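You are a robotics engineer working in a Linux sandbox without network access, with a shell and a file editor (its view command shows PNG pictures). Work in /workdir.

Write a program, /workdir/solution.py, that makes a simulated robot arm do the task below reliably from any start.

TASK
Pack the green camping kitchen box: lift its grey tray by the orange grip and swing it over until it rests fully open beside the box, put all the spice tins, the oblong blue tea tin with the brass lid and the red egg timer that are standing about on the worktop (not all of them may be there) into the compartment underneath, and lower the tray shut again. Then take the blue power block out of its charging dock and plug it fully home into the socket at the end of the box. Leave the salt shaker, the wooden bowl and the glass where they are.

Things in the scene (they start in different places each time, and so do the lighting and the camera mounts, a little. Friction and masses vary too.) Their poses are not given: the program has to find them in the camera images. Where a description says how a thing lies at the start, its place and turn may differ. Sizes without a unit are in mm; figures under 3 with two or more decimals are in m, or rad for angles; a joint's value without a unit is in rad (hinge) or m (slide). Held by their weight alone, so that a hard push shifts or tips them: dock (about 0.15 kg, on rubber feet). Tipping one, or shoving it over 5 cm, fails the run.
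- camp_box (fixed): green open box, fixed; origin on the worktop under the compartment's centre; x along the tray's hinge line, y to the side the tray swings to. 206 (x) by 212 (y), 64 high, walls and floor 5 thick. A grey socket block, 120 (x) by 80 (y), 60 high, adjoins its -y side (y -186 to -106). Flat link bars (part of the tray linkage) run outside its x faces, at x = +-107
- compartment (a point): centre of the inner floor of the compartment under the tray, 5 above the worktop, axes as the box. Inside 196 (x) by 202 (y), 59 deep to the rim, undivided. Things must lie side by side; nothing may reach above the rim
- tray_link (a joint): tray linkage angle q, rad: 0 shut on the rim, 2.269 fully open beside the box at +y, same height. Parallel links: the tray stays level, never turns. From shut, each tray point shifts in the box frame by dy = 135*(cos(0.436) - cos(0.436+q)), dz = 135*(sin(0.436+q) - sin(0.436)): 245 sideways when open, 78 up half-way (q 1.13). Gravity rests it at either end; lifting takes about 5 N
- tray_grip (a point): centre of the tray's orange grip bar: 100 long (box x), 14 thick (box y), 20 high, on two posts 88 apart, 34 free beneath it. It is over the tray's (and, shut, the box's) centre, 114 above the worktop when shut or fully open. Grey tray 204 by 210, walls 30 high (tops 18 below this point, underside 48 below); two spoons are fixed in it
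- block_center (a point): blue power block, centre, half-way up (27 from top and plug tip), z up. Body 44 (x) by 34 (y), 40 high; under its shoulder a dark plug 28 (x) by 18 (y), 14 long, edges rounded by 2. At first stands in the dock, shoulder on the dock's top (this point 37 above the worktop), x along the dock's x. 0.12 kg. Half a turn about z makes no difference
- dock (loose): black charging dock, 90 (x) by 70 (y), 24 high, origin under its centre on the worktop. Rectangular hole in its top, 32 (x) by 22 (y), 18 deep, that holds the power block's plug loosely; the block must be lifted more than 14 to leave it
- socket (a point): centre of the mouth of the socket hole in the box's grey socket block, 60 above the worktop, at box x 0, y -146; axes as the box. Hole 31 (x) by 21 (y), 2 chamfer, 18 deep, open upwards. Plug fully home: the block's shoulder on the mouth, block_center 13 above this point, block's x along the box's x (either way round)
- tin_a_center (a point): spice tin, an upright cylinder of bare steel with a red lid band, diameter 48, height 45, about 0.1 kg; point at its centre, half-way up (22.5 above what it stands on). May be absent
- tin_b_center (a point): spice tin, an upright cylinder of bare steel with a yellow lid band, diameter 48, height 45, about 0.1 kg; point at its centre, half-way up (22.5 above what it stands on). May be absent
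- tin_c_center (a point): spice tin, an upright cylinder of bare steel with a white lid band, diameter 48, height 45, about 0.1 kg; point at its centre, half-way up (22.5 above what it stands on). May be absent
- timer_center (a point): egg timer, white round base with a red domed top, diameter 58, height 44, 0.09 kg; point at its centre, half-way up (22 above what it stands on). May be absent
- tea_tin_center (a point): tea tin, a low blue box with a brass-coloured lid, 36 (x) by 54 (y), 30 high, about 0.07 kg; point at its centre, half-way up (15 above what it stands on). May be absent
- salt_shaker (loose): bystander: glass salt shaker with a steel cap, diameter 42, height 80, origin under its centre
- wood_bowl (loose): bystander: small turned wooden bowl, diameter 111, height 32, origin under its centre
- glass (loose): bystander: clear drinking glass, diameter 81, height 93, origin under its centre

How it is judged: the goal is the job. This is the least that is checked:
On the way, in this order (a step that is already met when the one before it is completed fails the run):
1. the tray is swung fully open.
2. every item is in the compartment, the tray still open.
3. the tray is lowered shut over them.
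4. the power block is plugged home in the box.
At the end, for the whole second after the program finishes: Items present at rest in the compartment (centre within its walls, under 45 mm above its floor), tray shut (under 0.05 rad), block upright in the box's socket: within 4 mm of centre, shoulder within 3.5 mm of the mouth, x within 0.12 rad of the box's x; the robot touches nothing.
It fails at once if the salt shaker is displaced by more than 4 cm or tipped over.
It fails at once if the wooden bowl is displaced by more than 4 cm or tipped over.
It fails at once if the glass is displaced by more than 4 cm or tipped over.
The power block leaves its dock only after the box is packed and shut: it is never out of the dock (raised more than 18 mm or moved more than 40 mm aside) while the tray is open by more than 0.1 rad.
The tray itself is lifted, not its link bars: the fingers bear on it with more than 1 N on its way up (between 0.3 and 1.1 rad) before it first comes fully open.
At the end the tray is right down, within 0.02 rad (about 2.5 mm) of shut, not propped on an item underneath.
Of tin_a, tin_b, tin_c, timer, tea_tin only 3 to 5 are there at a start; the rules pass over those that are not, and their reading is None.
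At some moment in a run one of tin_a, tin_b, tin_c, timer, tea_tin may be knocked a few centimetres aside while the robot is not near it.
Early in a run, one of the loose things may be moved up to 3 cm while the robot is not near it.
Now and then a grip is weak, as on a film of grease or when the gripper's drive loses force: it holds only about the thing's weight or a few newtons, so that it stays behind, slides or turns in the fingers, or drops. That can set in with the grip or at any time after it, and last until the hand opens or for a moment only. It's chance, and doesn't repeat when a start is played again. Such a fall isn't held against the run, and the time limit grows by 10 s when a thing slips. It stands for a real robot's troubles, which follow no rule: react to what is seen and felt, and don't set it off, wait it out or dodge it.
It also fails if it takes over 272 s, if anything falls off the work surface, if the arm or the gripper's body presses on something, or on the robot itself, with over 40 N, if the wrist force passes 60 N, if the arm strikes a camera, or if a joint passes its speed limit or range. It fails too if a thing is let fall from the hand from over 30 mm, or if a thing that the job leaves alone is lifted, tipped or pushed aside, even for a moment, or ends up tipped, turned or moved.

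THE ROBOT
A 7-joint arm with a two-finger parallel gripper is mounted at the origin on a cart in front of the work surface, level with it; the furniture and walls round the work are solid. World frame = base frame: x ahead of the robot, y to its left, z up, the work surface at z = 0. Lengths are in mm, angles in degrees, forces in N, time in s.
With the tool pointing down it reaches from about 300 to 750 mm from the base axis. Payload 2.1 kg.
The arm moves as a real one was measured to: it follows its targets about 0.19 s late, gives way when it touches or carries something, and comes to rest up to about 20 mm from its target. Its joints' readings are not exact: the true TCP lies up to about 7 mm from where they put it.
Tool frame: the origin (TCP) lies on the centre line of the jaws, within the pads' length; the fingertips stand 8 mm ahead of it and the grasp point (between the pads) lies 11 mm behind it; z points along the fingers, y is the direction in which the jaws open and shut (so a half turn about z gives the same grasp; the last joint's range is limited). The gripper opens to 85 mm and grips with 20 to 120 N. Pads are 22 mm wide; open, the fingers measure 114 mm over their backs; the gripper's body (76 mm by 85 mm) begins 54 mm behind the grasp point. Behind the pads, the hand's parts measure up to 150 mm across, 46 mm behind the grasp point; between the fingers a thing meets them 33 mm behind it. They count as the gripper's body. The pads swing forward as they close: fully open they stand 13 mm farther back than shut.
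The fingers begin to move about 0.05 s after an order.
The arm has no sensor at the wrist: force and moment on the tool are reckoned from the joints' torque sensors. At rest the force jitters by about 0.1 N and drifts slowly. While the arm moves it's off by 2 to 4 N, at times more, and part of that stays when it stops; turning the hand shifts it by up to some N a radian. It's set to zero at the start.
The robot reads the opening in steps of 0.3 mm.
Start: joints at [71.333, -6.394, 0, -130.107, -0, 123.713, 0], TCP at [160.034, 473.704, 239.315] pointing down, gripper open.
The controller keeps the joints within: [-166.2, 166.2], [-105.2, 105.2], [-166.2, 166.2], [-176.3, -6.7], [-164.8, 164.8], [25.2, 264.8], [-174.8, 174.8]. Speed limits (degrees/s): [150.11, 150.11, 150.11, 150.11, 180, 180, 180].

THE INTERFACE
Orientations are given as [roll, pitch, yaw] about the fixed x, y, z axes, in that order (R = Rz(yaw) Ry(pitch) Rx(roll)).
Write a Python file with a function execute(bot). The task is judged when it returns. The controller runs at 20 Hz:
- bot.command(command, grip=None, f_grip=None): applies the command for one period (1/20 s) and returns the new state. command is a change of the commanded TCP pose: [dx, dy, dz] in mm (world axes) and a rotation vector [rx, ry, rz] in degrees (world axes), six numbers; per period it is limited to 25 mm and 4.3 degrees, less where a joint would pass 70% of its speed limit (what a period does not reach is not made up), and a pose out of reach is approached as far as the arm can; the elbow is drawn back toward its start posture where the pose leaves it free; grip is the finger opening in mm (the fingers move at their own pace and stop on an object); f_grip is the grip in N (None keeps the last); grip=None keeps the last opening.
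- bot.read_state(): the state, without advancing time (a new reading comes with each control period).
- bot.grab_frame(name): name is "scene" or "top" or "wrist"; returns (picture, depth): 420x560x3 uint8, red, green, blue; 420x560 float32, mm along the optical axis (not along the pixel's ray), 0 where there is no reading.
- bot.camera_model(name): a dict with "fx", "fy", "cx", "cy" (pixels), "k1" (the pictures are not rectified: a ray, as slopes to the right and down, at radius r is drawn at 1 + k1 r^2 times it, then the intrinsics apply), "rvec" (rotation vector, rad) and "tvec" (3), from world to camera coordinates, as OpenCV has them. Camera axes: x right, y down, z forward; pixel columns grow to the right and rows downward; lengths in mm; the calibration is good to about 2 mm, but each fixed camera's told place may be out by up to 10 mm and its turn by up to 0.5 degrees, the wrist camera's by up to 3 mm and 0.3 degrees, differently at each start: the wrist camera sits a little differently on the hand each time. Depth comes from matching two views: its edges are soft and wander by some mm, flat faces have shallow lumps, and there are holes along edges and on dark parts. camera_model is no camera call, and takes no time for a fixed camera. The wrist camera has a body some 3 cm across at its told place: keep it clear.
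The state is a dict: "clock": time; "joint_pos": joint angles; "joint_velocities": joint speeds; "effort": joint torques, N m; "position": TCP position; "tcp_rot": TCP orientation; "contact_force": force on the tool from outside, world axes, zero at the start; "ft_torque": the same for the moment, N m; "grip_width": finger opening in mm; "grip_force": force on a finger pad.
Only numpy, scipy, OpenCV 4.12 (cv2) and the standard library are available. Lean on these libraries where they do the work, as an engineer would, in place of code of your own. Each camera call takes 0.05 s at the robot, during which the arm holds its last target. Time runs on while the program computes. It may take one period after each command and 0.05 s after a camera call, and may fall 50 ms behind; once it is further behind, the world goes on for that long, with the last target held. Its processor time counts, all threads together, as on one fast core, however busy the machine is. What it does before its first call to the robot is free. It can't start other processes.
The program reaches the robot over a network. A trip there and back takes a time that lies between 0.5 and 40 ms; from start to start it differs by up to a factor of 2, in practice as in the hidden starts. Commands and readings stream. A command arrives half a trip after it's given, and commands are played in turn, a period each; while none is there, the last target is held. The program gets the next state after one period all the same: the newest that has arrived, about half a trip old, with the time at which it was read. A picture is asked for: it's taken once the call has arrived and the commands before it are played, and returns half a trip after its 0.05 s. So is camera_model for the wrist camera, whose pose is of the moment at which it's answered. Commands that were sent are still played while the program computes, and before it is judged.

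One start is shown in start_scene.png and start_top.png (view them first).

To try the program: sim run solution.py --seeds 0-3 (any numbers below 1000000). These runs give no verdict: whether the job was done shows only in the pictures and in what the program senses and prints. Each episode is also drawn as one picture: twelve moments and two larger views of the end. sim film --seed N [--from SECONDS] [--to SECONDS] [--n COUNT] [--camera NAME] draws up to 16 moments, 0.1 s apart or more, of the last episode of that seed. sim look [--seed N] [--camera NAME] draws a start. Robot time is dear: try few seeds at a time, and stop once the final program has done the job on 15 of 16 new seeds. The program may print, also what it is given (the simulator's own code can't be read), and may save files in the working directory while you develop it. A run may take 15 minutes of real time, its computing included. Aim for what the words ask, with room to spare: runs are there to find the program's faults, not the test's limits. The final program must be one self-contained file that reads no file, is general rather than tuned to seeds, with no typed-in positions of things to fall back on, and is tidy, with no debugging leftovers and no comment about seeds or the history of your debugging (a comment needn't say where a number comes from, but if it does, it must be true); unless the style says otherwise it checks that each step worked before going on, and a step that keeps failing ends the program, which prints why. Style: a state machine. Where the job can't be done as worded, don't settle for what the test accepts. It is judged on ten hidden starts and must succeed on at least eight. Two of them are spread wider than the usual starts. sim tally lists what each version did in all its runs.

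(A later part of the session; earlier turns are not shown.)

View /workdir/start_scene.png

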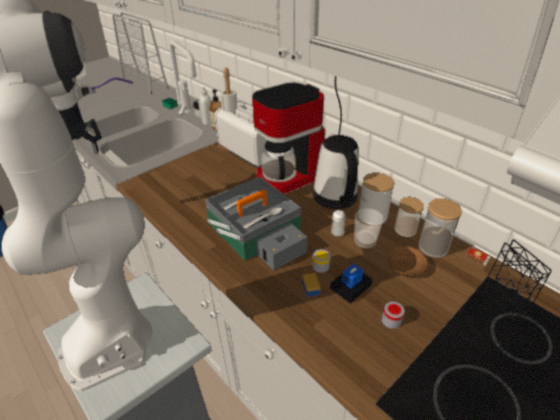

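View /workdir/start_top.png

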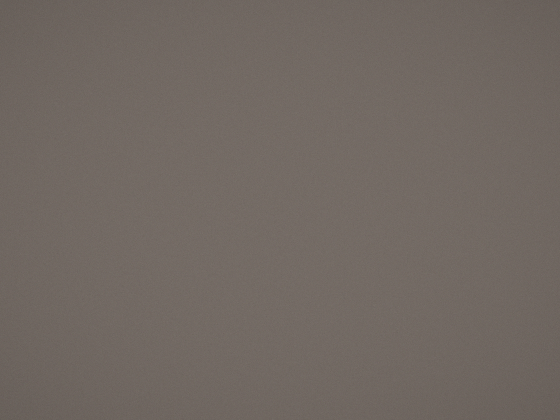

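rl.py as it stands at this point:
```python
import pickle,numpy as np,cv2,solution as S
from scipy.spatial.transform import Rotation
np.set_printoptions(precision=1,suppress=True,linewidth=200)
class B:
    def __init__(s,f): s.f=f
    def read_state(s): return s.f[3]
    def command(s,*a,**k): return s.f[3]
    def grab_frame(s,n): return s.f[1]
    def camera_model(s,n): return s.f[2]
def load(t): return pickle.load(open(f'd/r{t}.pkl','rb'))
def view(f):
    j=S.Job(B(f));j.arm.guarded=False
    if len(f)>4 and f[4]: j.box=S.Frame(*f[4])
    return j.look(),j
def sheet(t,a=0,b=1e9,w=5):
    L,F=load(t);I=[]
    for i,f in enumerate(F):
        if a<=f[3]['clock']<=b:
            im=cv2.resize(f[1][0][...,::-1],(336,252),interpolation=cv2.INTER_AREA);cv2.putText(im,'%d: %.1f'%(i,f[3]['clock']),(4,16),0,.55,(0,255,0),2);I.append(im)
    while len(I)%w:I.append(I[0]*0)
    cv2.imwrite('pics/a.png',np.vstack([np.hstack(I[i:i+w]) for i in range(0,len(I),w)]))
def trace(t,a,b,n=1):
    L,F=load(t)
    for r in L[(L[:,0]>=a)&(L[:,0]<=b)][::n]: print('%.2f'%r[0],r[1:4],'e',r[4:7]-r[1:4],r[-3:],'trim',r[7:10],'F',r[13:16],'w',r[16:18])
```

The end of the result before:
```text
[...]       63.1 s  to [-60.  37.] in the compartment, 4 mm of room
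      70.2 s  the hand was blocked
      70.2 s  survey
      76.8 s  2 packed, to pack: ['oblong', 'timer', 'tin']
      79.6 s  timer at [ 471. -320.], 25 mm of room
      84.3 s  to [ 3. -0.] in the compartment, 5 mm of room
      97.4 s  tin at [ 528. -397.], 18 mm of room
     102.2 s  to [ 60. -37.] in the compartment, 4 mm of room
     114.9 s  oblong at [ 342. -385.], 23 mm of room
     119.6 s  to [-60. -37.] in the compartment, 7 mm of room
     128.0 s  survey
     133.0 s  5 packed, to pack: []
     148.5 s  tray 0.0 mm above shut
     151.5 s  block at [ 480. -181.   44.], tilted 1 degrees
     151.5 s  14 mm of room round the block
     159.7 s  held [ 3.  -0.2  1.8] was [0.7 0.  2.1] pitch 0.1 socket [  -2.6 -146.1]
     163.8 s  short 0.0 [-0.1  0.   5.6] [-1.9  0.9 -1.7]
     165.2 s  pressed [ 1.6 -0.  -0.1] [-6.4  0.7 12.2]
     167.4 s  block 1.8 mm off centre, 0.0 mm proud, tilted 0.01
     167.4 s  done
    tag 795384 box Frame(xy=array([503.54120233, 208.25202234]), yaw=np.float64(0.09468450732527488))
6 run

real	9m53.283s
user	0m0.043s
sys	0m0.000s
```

```bash
cd /workdir; grep drawn o30.txt; sim film --seed 31 --from 37.5 --to 40 --n 4 --camera wrist; python3 -c "
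from rl import *
trace('795384',66,71,2);print();trace('803595',116.5,120,2);print();trace('826705',120.5,123.5,2)
I=[]
for t,a,b in(('795384',20,90),('838498',30,105)):
    sheet(t,a,b,w=6);I.append(cv2.imread('pics/a.png'))
cv2.imwrite('pics/a.png',np.vstack(I))"; ls -t pics | head -3
```

View /workdir/pics/a.png

```text
seed 30 drawn, picture: /workdir/pics/film_22_30.png
seed 31 drawn, picture: /workdir/pics/film_22_31.png
seed 32 drawn, picture: /workdir/pics/film_22_32.png
seed 33 drawn, picture: /workdir/pics/film_22_33.png
seed 34 drawn, picture: /workdir/pics/film_22_34.png
seed 35 drawn, picture: /workdir/pics/film_22_35.png
picture: /workdir/pics/part_0_31.png
66.03 [440.1 239.5 101.7] e [ 2.  -4.1 18.5] [ 1.7  0.8 -1.5] trim [ 2.2 -3.8  2.9] F [-3.6  2.7 -0.7] w [46.  63.1]
66.13 [440.1 239.5 101.7] e [ 0.2 -4.3  8.7] [ 1.1  0.3 -0.5] trim [ 2.1 -3.7  2.6] F [-2.8  1.7 -3.1] w [46.  63.1]
66.23 [440.1 239.5 101.7] e [-2.  -5.   1.2] [ 0.6 -0.4 -0.1] trim [ 2.2 -3.2  2.3] F [-2.6  1.1 -1.6] w [46.  63.1]
66.33 [440.1 239.5 101.7] e [-2.8 -6.  -1.9] [ 0.5 -0.7  0. ] trim [ 2.5 -2.5  2.5] F [-3.4  1.2 -1.5] w [46.  63.1]
66.43 [440.1 239.5 101.7] e [-3.1 -6.  -2.5] [ 0.5 -0.6 -0. ] trim [ 3.  -1.5  2.9] F [-2.8  1.2 -1. ] w [46.  63.1]
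66.53 [440.1 239.5 101.7] e [-3.1 -5.  -2.5] [ 0.5 -0.5 -0.1] trim [ 3.5 -0.6  3.3] F [-2.7  1.1 -0.9] w [46.  63.1]
66.63 [440.1 239.5 101.7] e [-3.  -3.9 -2.5] [ 0.4 -0.4 -0.3] trim [4.  0.2 3.7] F [-2.9  0.7 -1.3] w [46.  63.1]
66.73 [440.1 239.5 101.7] e [-2.8 -3.1 -2.5] [ 0.4 -0.3 -0.4] trim [4.4 0.8 4.1] F [-2.4  0.8 -1.2] w [46.  63.1]
66.83 [440.1 239.5 101.7] e [-2.5 -2.6 -2.5] [ 0.4 -0.2 -0.4] trim [4.9 1.2 4.5] F [-2.6  0.7 -1.2] w [46.  63.1]
66.93 [440.1 239.5 101.7] e [-2.3 -2.3 -2.5] [ 0.3 -0.1 -0.4] trim [5.3 1.6 4.9] F [-2.5  0.8 -1.5] w [46.  63.1]
67.03 [440.1 239.5 101.7] e [-2.  -2.  -2.4] [ 0.2 -0.1 -0.3] trim [5.6 2.  5.3] F [-2.4  1.  -1.6] w [46.  63.1]
67.13 [440.1 239.5 101.7] e [-1.8 -1.7 -2.1] [ 0.2 -0.  -0.2] trim [5.9 2.3 5.7] F [-2.8  0.9 -1.2] w [46.  63.1]
67.23 [440.1 239.5 101.7] e [-1.7 -1.4 -1.7] [ 0.1  0.  -0.1] trim [6.2 2.6 6. ] F [-2.4  0.7 -1.1] w [46.  63.1]
67.33 [440.1 239.5 101.7] e [-1.6 -1.2 -1.2] [0.1 0.1 0. ] trim [6.5 2.8 6.3] F [-2.2  1.2 -1.3] w [46.  63.1]
67.43 [440.1 239.5 101.4] e [-1.5 -1.  -0.5] [0.1 0.1 0.2] trim [6.7 2.9 6.4] F [-2.2  0.9 -1.7] w [46.  63.1]
67.53 [440.1 239.5  99. ] e [-1.4 -0.8  2.2] [0.  0.1 0.2] trim [7.  3.1 6.6] F [-2.3  0.6 -1.5] w [46.  63.1]
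67.63 [440.1 239.5  94.3] e [-1.1 -0.4  7. ] [0.1 0.2 0.2] trim [7.2 3.2 6.6] F [-2.5  0.7 -1.5] w [46.  63.1]
67.73 [440.1 239.5  87.6] e [-0.6  0.5 13.5] [0.  0.2 0.2] trim [7.3 3.2 6.6] F [-2.6  1.  -1.4] w [46.  63.1]
67.83 [440.1 239.5  79.5] e [ 0.3  1.6 19.8] [ 0.1  0.3 -0. ] trim [7.4 3.2 6.2] F [-3.6  1.8 -1. ] w [46.  63.1]
67.93 [440.1 239.5  70.4] e [ 1.5  2.5 24.5] [ 0.2  0.4 -0.3] trim [7.3 3.  5.9] F [-2.9  1.4 -0.7] w [46.  63.1]
68.03 [440.1 239.5  61. ] e [ 3.   3.1 27. ] [ 0.2  0.5 -0.4] trim [7.2 2.9 5.5] F [-2.7  1.3 -0.8] w [46.  63.1]
68.13 [440.1 239.5  52. ] e [ 4.4  3.5 27.2] [ 0.3  0.4 -0.5] trim [7.1 2.7 5.3] F [-3.6  2.5  0.2] w [46.  63.1]
68.23 [440.1 239.5  43.8] e [ 5.1  3.7 25.2] [ 0.3  0.3 -0.5] trim [6.9 2.6 5. ] F [-3.2  2.5 -1.1] w [46.  63.1]
68.33 [440.1 239.5  37.2] e [ 4.8  3.6 21.3] [ 0.2  0.2 -0.4] trim [6.7 2.5 4.8] F [-3.1  1.9 -1.9] w [46.  63.1]
68.43 [440.1 239.5  32.5] e [ 4.2  3.5 16.2] [ 0.1  0.  -0.3] trim [6.5 2.3 4.7] F [-3.5  1.5 -0.8] w [46.  63.1]
68.53 [440.1 239.5  30. ] e [ 3.6  3.3 10.7] [-0.  -0.1 -0. ] trim [6.3 2.2 4.6] F [-12.1  -5.9  34. ] w [46.  67.5]
68.63 [443.7 242.9  40.7] e [2.9 0.9 0.2] [-0.4  0.5  0.3] trim [6.2 2.1 4.5] F [-4.8  1.   5.2] w [46.  63.7]
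68.73 [443.7 242.9  40.7] e [3.4 1.3 0.5] [-0.5  0.6  0.6] trim [6.2 2.1 4.5] F [-3.2  1.6 -0.9] w [46.  63.1]
68.83 [443.7 242.9  40.7] e [3.6 1.2 0.5] [-0.6  0.5  0.8] trim [6.2 2.1 4.5] F [-2.8  1.2 -1.3] w [46.  63.1]
68.93 [443.7 242.9  40.7] e [3.4 1.7 0.5] [-0.7  0.4  0.9] trim [6.2 2.1 4.5] F [-2.6  0.9 -1.2] w [46.  63.1]
69.03 [443.7 242.9  37.8] e [3.  2.5 3.5] [-0.7  0.3  0.9] trim [6.  1.9 4.5] F [-2.5  1.1 -0.8] w [46.  63.1]
69.13 [443.7 242.9  30.1] e [ 2.8  2.8 11. ] [-0.6  0.4  0.8] trim [5.5 1.5 4.4] F [-3.4  0.8  0.7] w [46.  63.2]
69.23 [443.7 242.9  20.8] e [ 3.8  3.5 20.1] [-0.4  0.5  0.6] trim [5.1 1.  4.3] F [-4.6  0.   4.7] w [46.  63.7]
69.33 [448.3 246.9  40.9] e [ 1.1  0.7 -0.1] [ 0.1  0.2 -0.1] trim [4.7 0.7 3.9] F [-5.2 -0.3 10.3] w [46.  64.3]
69.43 [448.3 246.9  40.9] e [ 2.   1.2 -2.5] [ 0.2  0.3 -0.4] trim [4.7 0.7 3.9] F [-3.7  1.2 -0.6] w [54.  0.]
69.53 [448.3 246.9  40.9] e [ 1.4  0.9 -4. ] [ 0.1 -0.   0.1] trim [4.7 0.7 3.9] F [-4.2  1.4  0.4] w [56.1  0. ]
69.63 [448.3 246.9  42.4] e [ 2.   1.  -4.6] [-0.   0.   0.3] trim [4.7 0.7 3.9] F [-4.8  1.5  0.1] w [56.1  0. ]
69.73 [448.3 246.9  54.1] e [  2.6   1.1 -15.2] [-0.2  0.   0.5] trim [4.4 0.6 4.3] F [-4.2  1.3 -0.3] w [56.1  0. ]
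69.83 [448.3 246.9  74.1] e [  2.9  -0.1 -32.6] [-0.4 -0.1  1.2] trim [4.  0.4 4.6] F [-3.5  1.4 -1.6] w [56.1  0. ]
69.93 [448.3 246.9  97. ] e [  3.4  -3.2 -47.3] [-0.6 -0.3  2.2] trim [3.8 0.5 4.8] F [-4.1  1.  -2. ] w [56.1  0. ]
70.03 [448.3 246.9 116.3] e [  4.3  -5.4 -50.4] [-0.7 -0.4  2.9] trim [3.7 0.5 4.9] F [-3.1  0.2 -1.9] w [56.1  0. ]
70.13 [448.3 246.9 126.9] e [  5.4  -5.5 -38.2] [-0.7 -0.3  3. ] trim [3.7 0.6 4.9] F [-2.7  1.  -1. ] w [56.1  0. ]
70.23 [449.2 246.4 129. ] e [  4.5  -3.5 -17.1] [-0.5  0.2  2.3] trim [3.6 0.6 4.9] F [-3.9  1.8 -0.8] w [56.1  0. ]
70.33 [456.  242.8 138. ] e [-3.2  1.2 -9.6] [-0.3  1.6  1.5] trim [3.5 0.7 4.9] F [-4.4  1.1  0.6] w [64.2  0. ]
70.43 [468.7 236.  154.5] e [-15.8   7.9 -18.1] [-0.6  3.1  1.8] trim [3.3 0.8 4.6] F [-5.   2.6  0.1] w [78.  0.]
70.53 [485.  227.3 175.8] e [-29.5  15.6 -33.7] [-1.2  3.9  2.8] trim [3.2 0.9 4.3] F [-5.2  1.2 -2.1] w [85.  0.]
70.63 [502.4 218.1 198.5] e [-38.5  20.9 -44.7] [-1.6  4.4  3.5] trim [3.2 0.9 4.3] F [-4.2  1.6 -2.3] w [85.  0.]
70.73 [517.9 209.8 218.7] e [-39.7  21.7 -44.9] [-1.7  4.7  3.5] trim [3.3 0.9 4.3] F [-3.6  1.2 -2.6] w [85.  0.]
70.83 [529.  203.9 233.2] e [-33.5  18.1 -34.1] [-1.4  4.5  3. ] trim [3.3 0.9 4.2] F [-2.9  1.2  0.6] w [85.  0.]
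70.93 [533.9 201.3 239.6] e [-21.1  11.4 -17.4] [-0.9  3.5  2.1] trim [3.3 0.9 4.2] F [-1.5  1.2  0.9] w [85.  0.]

116.54 [463.2 -34.9 100.5] e [ 0.2 -0.4 -0.2] [ 0.  -0.1 -0.1] trim [ 3.8 -0.3  3.5] F [ 1.5  0.9 -1.8] w [32.7 66.1]
116.64 [463.2 -34.9 100. ] e [ 0.2 -0.3  0.4] [ 0.  -0.  -0.1] trim [ 3.8 -0.2  3.5] F [ 1.4  0.8 -1.8] w [32.7 66.1]
116.74 [463.2 -34.9  98.9] e [ 0.3 -0.3  1.5] [ 0.  -0.  -0.1] trim [ 3.8 -0.2  3.6] F [ 1.5  0.8 -1.6] w [32.7 66.1]
116.84 [463.2 -34.9  97.3] e [ 0.3 -0.3  2.9] [ 0.   0.  -0.1] trim [ 3.7 -0.1  3.6] F [ 1.4  0.8 -1.5] w [32.7 66.1]
116.94 [463.2 -34.9  95.6] e [ 0.3 -0.2  4.2] [ 0.   0.  -0.1] trim [ 3.7 -0.1  3.5] F [ 1.8  1.3 -1.6] w [32.7 66.2]
117.04 [463.2 -34.9  93.7] e [0.3 0.  5. ] [ 0.   0.  -0.2] trim [ 3.6 -0.1  3.4] F [ 2.   1.  -1.9] w [32.7 66.2]
117.14 [463.2 -34.9  91.9] e [0.2 0.  5. ] [ 0.   0.  -0.2] trim [ 3.6 -0.1  3.2] F [ 1.4  0.3 -1.5] w [32.7 66.2]
117.24 [463.2 -34.9  90.4] e [ 0.  -0.1  4.5] [-0.   0.  -0.1] trim [ 3.6 -0.1  3.1] F [ 1.5  0.7 -1.5] w [32.7 66.2]
117.34 [463.2 -34.9  89.3] e [-0.1 -0.1  3.5] [-0.   0.  -0.1] trim [ 3.6 -0.1  3. ] F [ 1.5  0.7 -1.5] w [32.7 66.2]
117.44 [463.2 -34.9  88.7] e [-0.2 -0.1  2.1] [-0.  -0.  -0.1] trim [ 3.6 -0.1  3. ] F [ 1.7  0.4 -1.6] w [32.7 66.2]
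117.54 [463.2 -34.9  88.6] e [-0.3 -0.1  0.7] [-0.  -0.  -0.1] trim [ 3.6 -0.   3. ] F [ 1.3  0.7 -1.6] w [32.7 66.2]
117.64 [463.2 -34.9  88.6] e [-0.3 -0.  -0.2] [-0.1 -0.  -0.1] trim [ 3.7 -0.   3.1] F [ 1.6  0.8 -1.7] w [32.7 66.2]
117.74 [463.2 -34.9  88.6] e [-0.3 -0.  -0.5] [-0.1 -0.  -0.1] trim [ 3.7 -0.   3.2] F [ 1.7  1.  -1.5] w [32.7 66.2]
117.84 [463.2 -34.9  88.6] e [-0.2 -0.  -0.5] [-0.1 -0.  -0.1] trim [ 3.8 -0.   3.3] F [ 1.6  0.9 -1.5] w [32.7 66.2]
117.94 [463.2 -34.9  88.2] e [-0.2 -0.  -0.1] [-0.  -0.  -0.1] trim [ 3.8 -0.   3.3] F [ 1.8  0.9 -1.5] w [32.7 66.2]
118.04 [463.2 -34.9  87.1] e [-0.2 -0.   1. ] [-0.  -0.  -0.1] trim [ 3.8 -0.   3.3] F [ 1.8  0.9 -1.5] w [32.7 66.2]
118.14 [463.2 -34.9  85.4] e [-0.1 -0.   2.8] [-0.   0.  -0.1] trim [ 3.8 -0.   3.3] F [ 1.8  0.9 -1.4] w [32.7 66.2]
118.24 [463.2 -34.9  83. ] e [0.1 0.  4.7] [-0.   0.  -0.1] trim [ 3.8 -0.   3.3] F [ 2.   0.7 -1.4] w [32.7 66.2]
118.34 [463.2 -34.9  80.2] e [0.2 0.1 6.3] [-0.   0.1 -0.1] trim [ 3.8 -0.   3.3] F [ 2.3  0.5 -1.2] w [32.7 66.2]
118.44 [463.2 -34.9  77.2] e [0.8 0.1 9. ] [-0.   0.2 -0. ] trim [ 3.8 -0.   3.3] F [1.5 0.7 2.4] w [32.7 66.9]
118.54 [463.2 -34.9  74.1] e [ 1.2  0.2 12.1] [-0.   0.2 -0. ] trim [ 3.8 -0.   3.3] F [1.1 0.7 3.7] w [32.7 66.9]
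118.64 [463.2 -34.9  71. ] e [ 1.7  0.2 15.1] [-0.   0.4 -0. ] trim [ 3.8 -0.   3.3] F [-0.1  0.2  7.4] w [32.7 67.3]
118.74 [463.2 -34.9  68.2] e [ 1.7  0.2 17.9] [-0.   0.4 -0.1] trim [ 3.8 -0.   3.3] F [-0.9  0.6  9.8] w [32.7 67.7]
118.84 [463.2 -34.9  68.2] e [ 1.7  0.2 17.8] [-0.   0.4 -0.1] trim [ 3.8 -0.   3.3] F [-1.9  0.5 12.6] w [32.7 68.1]
118.94 [463.2 -34.9  68.2] e [ 1.8  0.2 17.8] [-0.   0.4 -0.1] trim [ 3.8 -0.   3.3] F [-2.5  0.6 14.3] w [32.7 68.3]
119.04 [463.2 -34.9  68.2] e [ 1.8  0.2 17.8] [-0.   0.4 -0.1] trim [ 3.8 -0.   3.3] F [-2.6  0.6 14.4] w [32.7 68.3]
119.14 [465.  -34.7  86. ] e [-0.  0. -0.] [ 0. -0. -0.] trim [ 3.8 -0.   3.3] F [-2.6  0.6 14.4] w [32.7 68.3]
119.24 [465.  -34.7  86. ] e [0.1 0.  0.3] [ 0.  0. -0.] trim [ 3.8 -0.   3.3] F [-1.1  0.7  4.5] w [32.7 67. ]
119.34 [465.  -34.7  86. ] e [0.1 0.  0.3] [ 0.  0. -0.] trim [ 3.8 -0.   3.3] F [-1.2  0.6  4.8] w [32.7 67. ]
119.44 [465.  -34.7  86. ] e [-0.   0.   0.2] [ 0.  0. -0.] trim [ 3.8 -0.   3.3] F [ 0.4  0.4 -1.7] w [34.1  2. ]
119.54 [465.  -34.7  86. ] e [ 0.1 -0.   0.1] [ 0.   0.1 -0. ] trim [ 3.8 -0.   3.3] F [ 1.7  0.2 -0.6] w [42.5  0. ]
119.64 [465.  -34.7  86. ] e [ 0.3 -0.   0.1] [ 0.   0.1 -0. ] trim [ 3.8 -0.   3.3] F [ 1.9  0.2 -0.7] w [42.8  0. ]
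119.74 [465.  -34.7  91.9] e [ 0.3  0.  -5.7] [ 0.   0.1 -0. ] trim [ 3.8 -0.   3.3] F [ 1.8  0.2 -0.7] w [42.8  0. ]
119.84 [465.  -34.7 106.4] e [  0.4   0.  -19.9] [-0.   0.1  0. ] trim [ 3.7 -0.   3.3] F [ 2.1  0.4 -0.8] w [42.8  0. ]
119.94 [465.  -34.7 121.5] e [  0.    0.4 -32. ] [-0.1  0.1  0.2] trim [ 3.7 -0.   3.3] F [ 2.8  0.5 -1.6] w [42.8  0. ]

120.54 [462.2  35.   98.3] e [ 0.3 -0.3  3.4] [ 0.1  0.  -0.1] trim [2.8 0.9 3.8] F [ 0.8  1.5 -0.6] w [33.5 22.8]
120.64 [462.2  35.   96.4] e [ 0.1 -0.3  4.7] [ 0.1  0.  -0.1] trim [2.7 0.9 3.7] F [ 0.8  1.3 -0.9] w [33.5 22.8]
120.74 [462.2  35.   94.6] e [-0.1 -0.2  5.5] [ 0.1  0.1 -0.1] trim [2.7 1.  3.5] F [ 0.5  1.4 -0.9] w [33.5 22.8]
120.84 [462.2  35.   92.9] e [-0.2 -0.2  5.5] [ 0.   0.1 -0.1] trim [2.7 1.  3.3] F [ 0.6  1.1 -0.9] w [33.5 22.8]
120.94 [462.2  35.   91.6] e [-0.4 -0.1  4.8] [ 0.   0.1 -0.1] trim [2.8 1.  3.1] F [ 0.1  1.  -0.8] w [33.5 22.8]
121.04 [462.2  35.   90.7] e [-0.5 -0.   3.5] [-0.   0.  -0.1] trim [2.8 1.  2.9] F [ 0.1  0.4 -0.4] w [33.5 22.8]
121.14 [462.2  35.   90.4] e [-0.6  0.   2. ] [-0.  0. -0.] trim [2.9 1.  2.8] F [ 0.1  0.9 -0.4] w [33.5 22.8]
121.24 [462.2  35.   90.4] e [-0.6  0.   0.6] [-0. -0. -0.] trim [3.  1.  2.8] F [ 0.2  1.2 -0.4] w [33.5 22.8]
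121.34 [462.2  35.   90.4] e [-0.6  0.1 -0.2] [-0. -0. -0.] trim [3.1 1.  2.8] F [ 0.5  0.8 -0.5] w [33.5 22.8]
121.44 [462.2  35.   90.4] e [-0.6  0.1 -0.4] [-0. -0. -0.] trim [3.2 1.  2.9] F [ 0.5  0.7 -0.6] w [33.5 22.8]
121.54 [462.2  35.   90.3] e [-0.5  0.1 -0.3] [-0. -0. -0.] trim [3.3 1.  3. ] F [ 0.6  0.7 -0.4] w [33.5 22.8]
121.64 [462.2  35.   89.6] e [-0.5  0.1  0.4] [-0. -0. -0.] trim [3.3 1.  3. ] F [ 0.6  0.7 -0.5] w [33.5 22.8]
121.74 [462.2  35.   88.1] e [-0.5  0.1  1.9] [-0.  0. -0.] trim [3.3 1.  3. ] F [ 0.5  0.7 -0.5] w [33.5 22.8]
121.84 [462.2  35.   86.1] e [-0.4  0.1  3.8] [-0.  0. -0.] trim [3.3 1.  3. ] F [ 0.3  0.8 -0.6] w [33.5 22.8]
121.94 [462.2  35.   83.5] e [-0.2  0.2  5.6] [-0.1  0.  -0. ] trim [3.3 1.  3. ] F [ 0.3  0.7 -0.4] w [33.5 22.8]
122.04 [462.2  35.   80.6] e [-0.   0.2  7. ] [-0.1  0.1 -0. ] trim [3.3 1.  3. ] F [ 0.6  0.6 -0.5] w [33.5 22.8]
122.14 [462.2  35.   77.4] e [0.1 0.3 7.8] [-0.1  0.1 -0. ] trim [3.3 1.  3. ] F [ 0.6 -0.3 -0.5] w [33.5 22.8]
122.24 [462.2  35.   74.3] e [0.5 0.4 8.5] [-0.1  0.1 -0. ] trim [3.3 1.  3. ] F [-0.1 -0.5  2.4] w [33.5 22.8]
122.34 [462.2  35.   71.4] e [ 1.1  0.4 10. ] [-0.1  0.2 -0. ] trim [3.3 1.  3. ] F [-0.  -0.1  2.2] w [33.5 22.8]
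122.44 [462.2  35.   68.8] e [ 1.8  0.5 11.5] [-0.1  0.3 -0. ] trim [3.3 1.  3. ] F [1.4 0.3 1.5] w [32.9 60.1]
122.54 [462.2  35.   66.7] e [ 2.5  0.6 13.6] [-0.1  0.5 -0. ] trim [3.3 1.  3. ] F [-1.2 -0.1  7.1] w [33.2 60.8]
122.64 [462.2  35.   65.3] e [ 2.5  0.6 15. ] [-0.1  0.5 -0. ] trim [3.3 1.  3. ] F [-2.2 -0.   9.6] w [33.2 60.9]
122.74 [462.2  35.   65.3] e [ 2.7  0.6 15. ] [-0.2  0.6 -0. ] trim [3.3 1.  3. ] F [-2.1  0.1  9.9] w [33.2 61.1]
122.84 [462.2  35.   65.3] e [ 2.8  0.6 15. ] [-0.2  0.6 -0. ] trim [3.3 1.  3. ] F [-2.9  0.1 11.7] w [33.2 61.3]
122.94 [462.2  35.   65.3] e [ 2.7  0.6 15. ] [-0.2  0.6 -0. ] trim [3.3 1.  3. ] F [-2.9  0.1 11.7] w [33.2 61.3]
123.04 [464.9  35.6  80.3] e [ 0. -0.  0.] [0. 0. 0.] trim [3.3 1.  3. ] F [-2.8  0.2 11.6] w [33.2 61.3]
123.14 [464.9  35.6  80.3] e [0.1 0.  0.2] [-0.  0.  0.] trim [3.3 1.  3. ] F [-2.1  0.   3.7] w [33.2 60.5]
123.24 [464.9  35.6  80.3] e [ 0.1 -0.   0.2] [-0.1  0.   0. ] trim [3.3 1.  3. ] F [-2.1  0.   4. ] w [33.2 60.5]
123.34 [464.9  35.6  80.3] e [ 0.1 -0.   0.2] [-0.1  0.   0. ] trim [3.3 1.  3. ] F [-1.6  0.3 -0.6] w [33.5 27.9]
123.44 [464.9  35.6  80.3] e [0.2 0.2 0.1] [-0.1  0.1  0. ] trim [3.3 1.  3. ] F [ 0.2  0.6 -0.4] w [43.1  0. ]
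a.png
part_0_31.png
film_22_35.png
```

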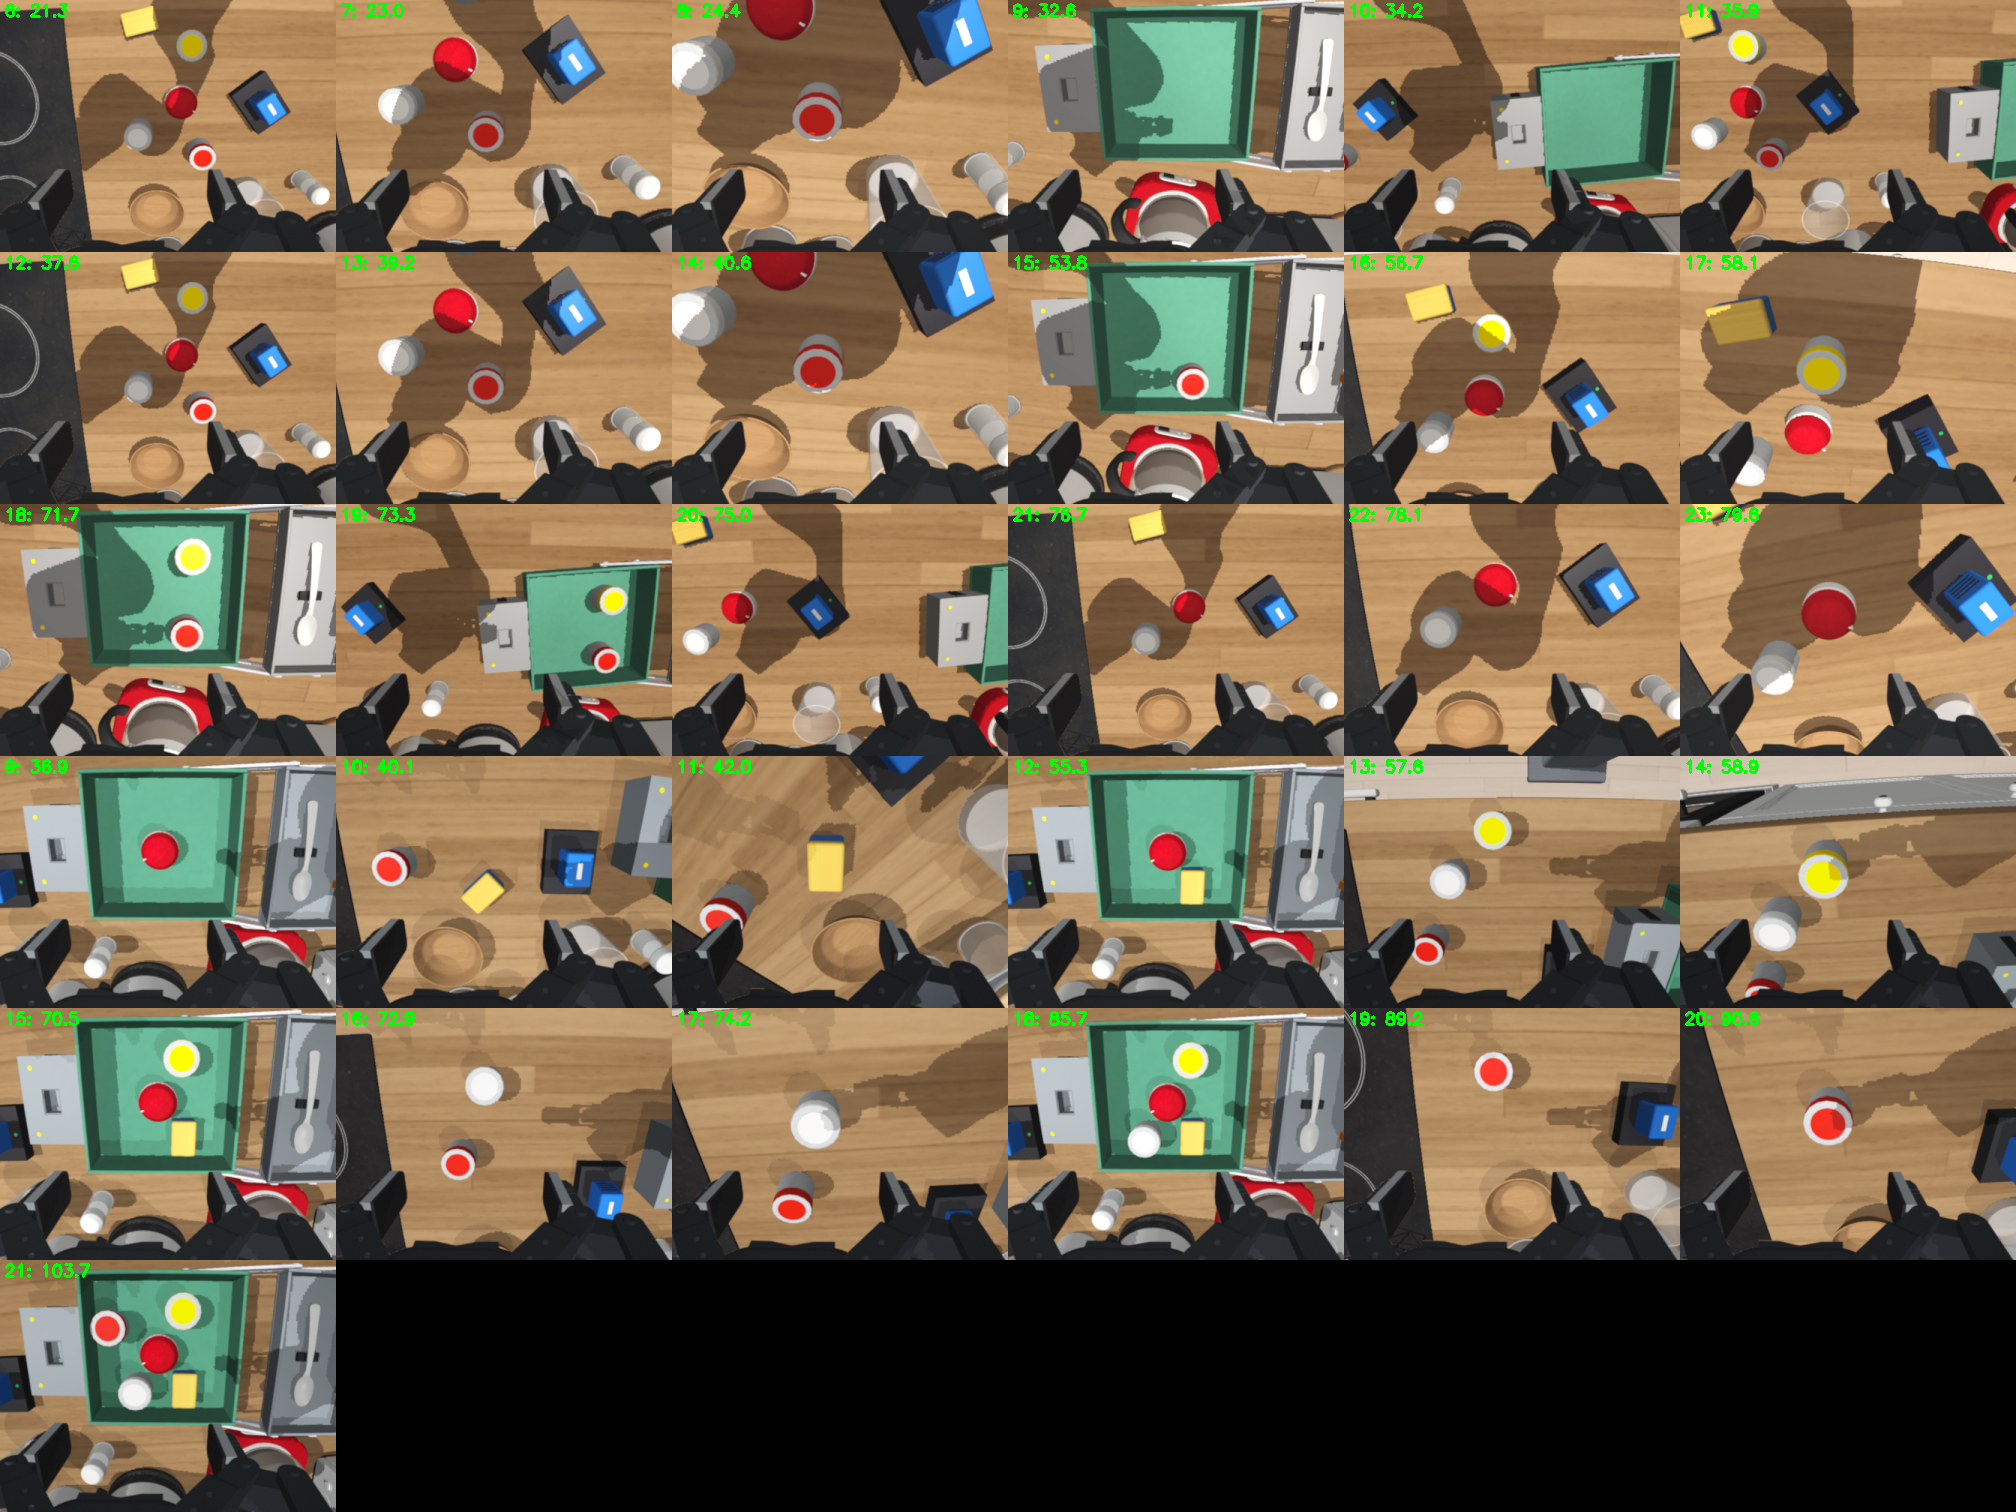

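View /workdir/pics/part_0_31.png

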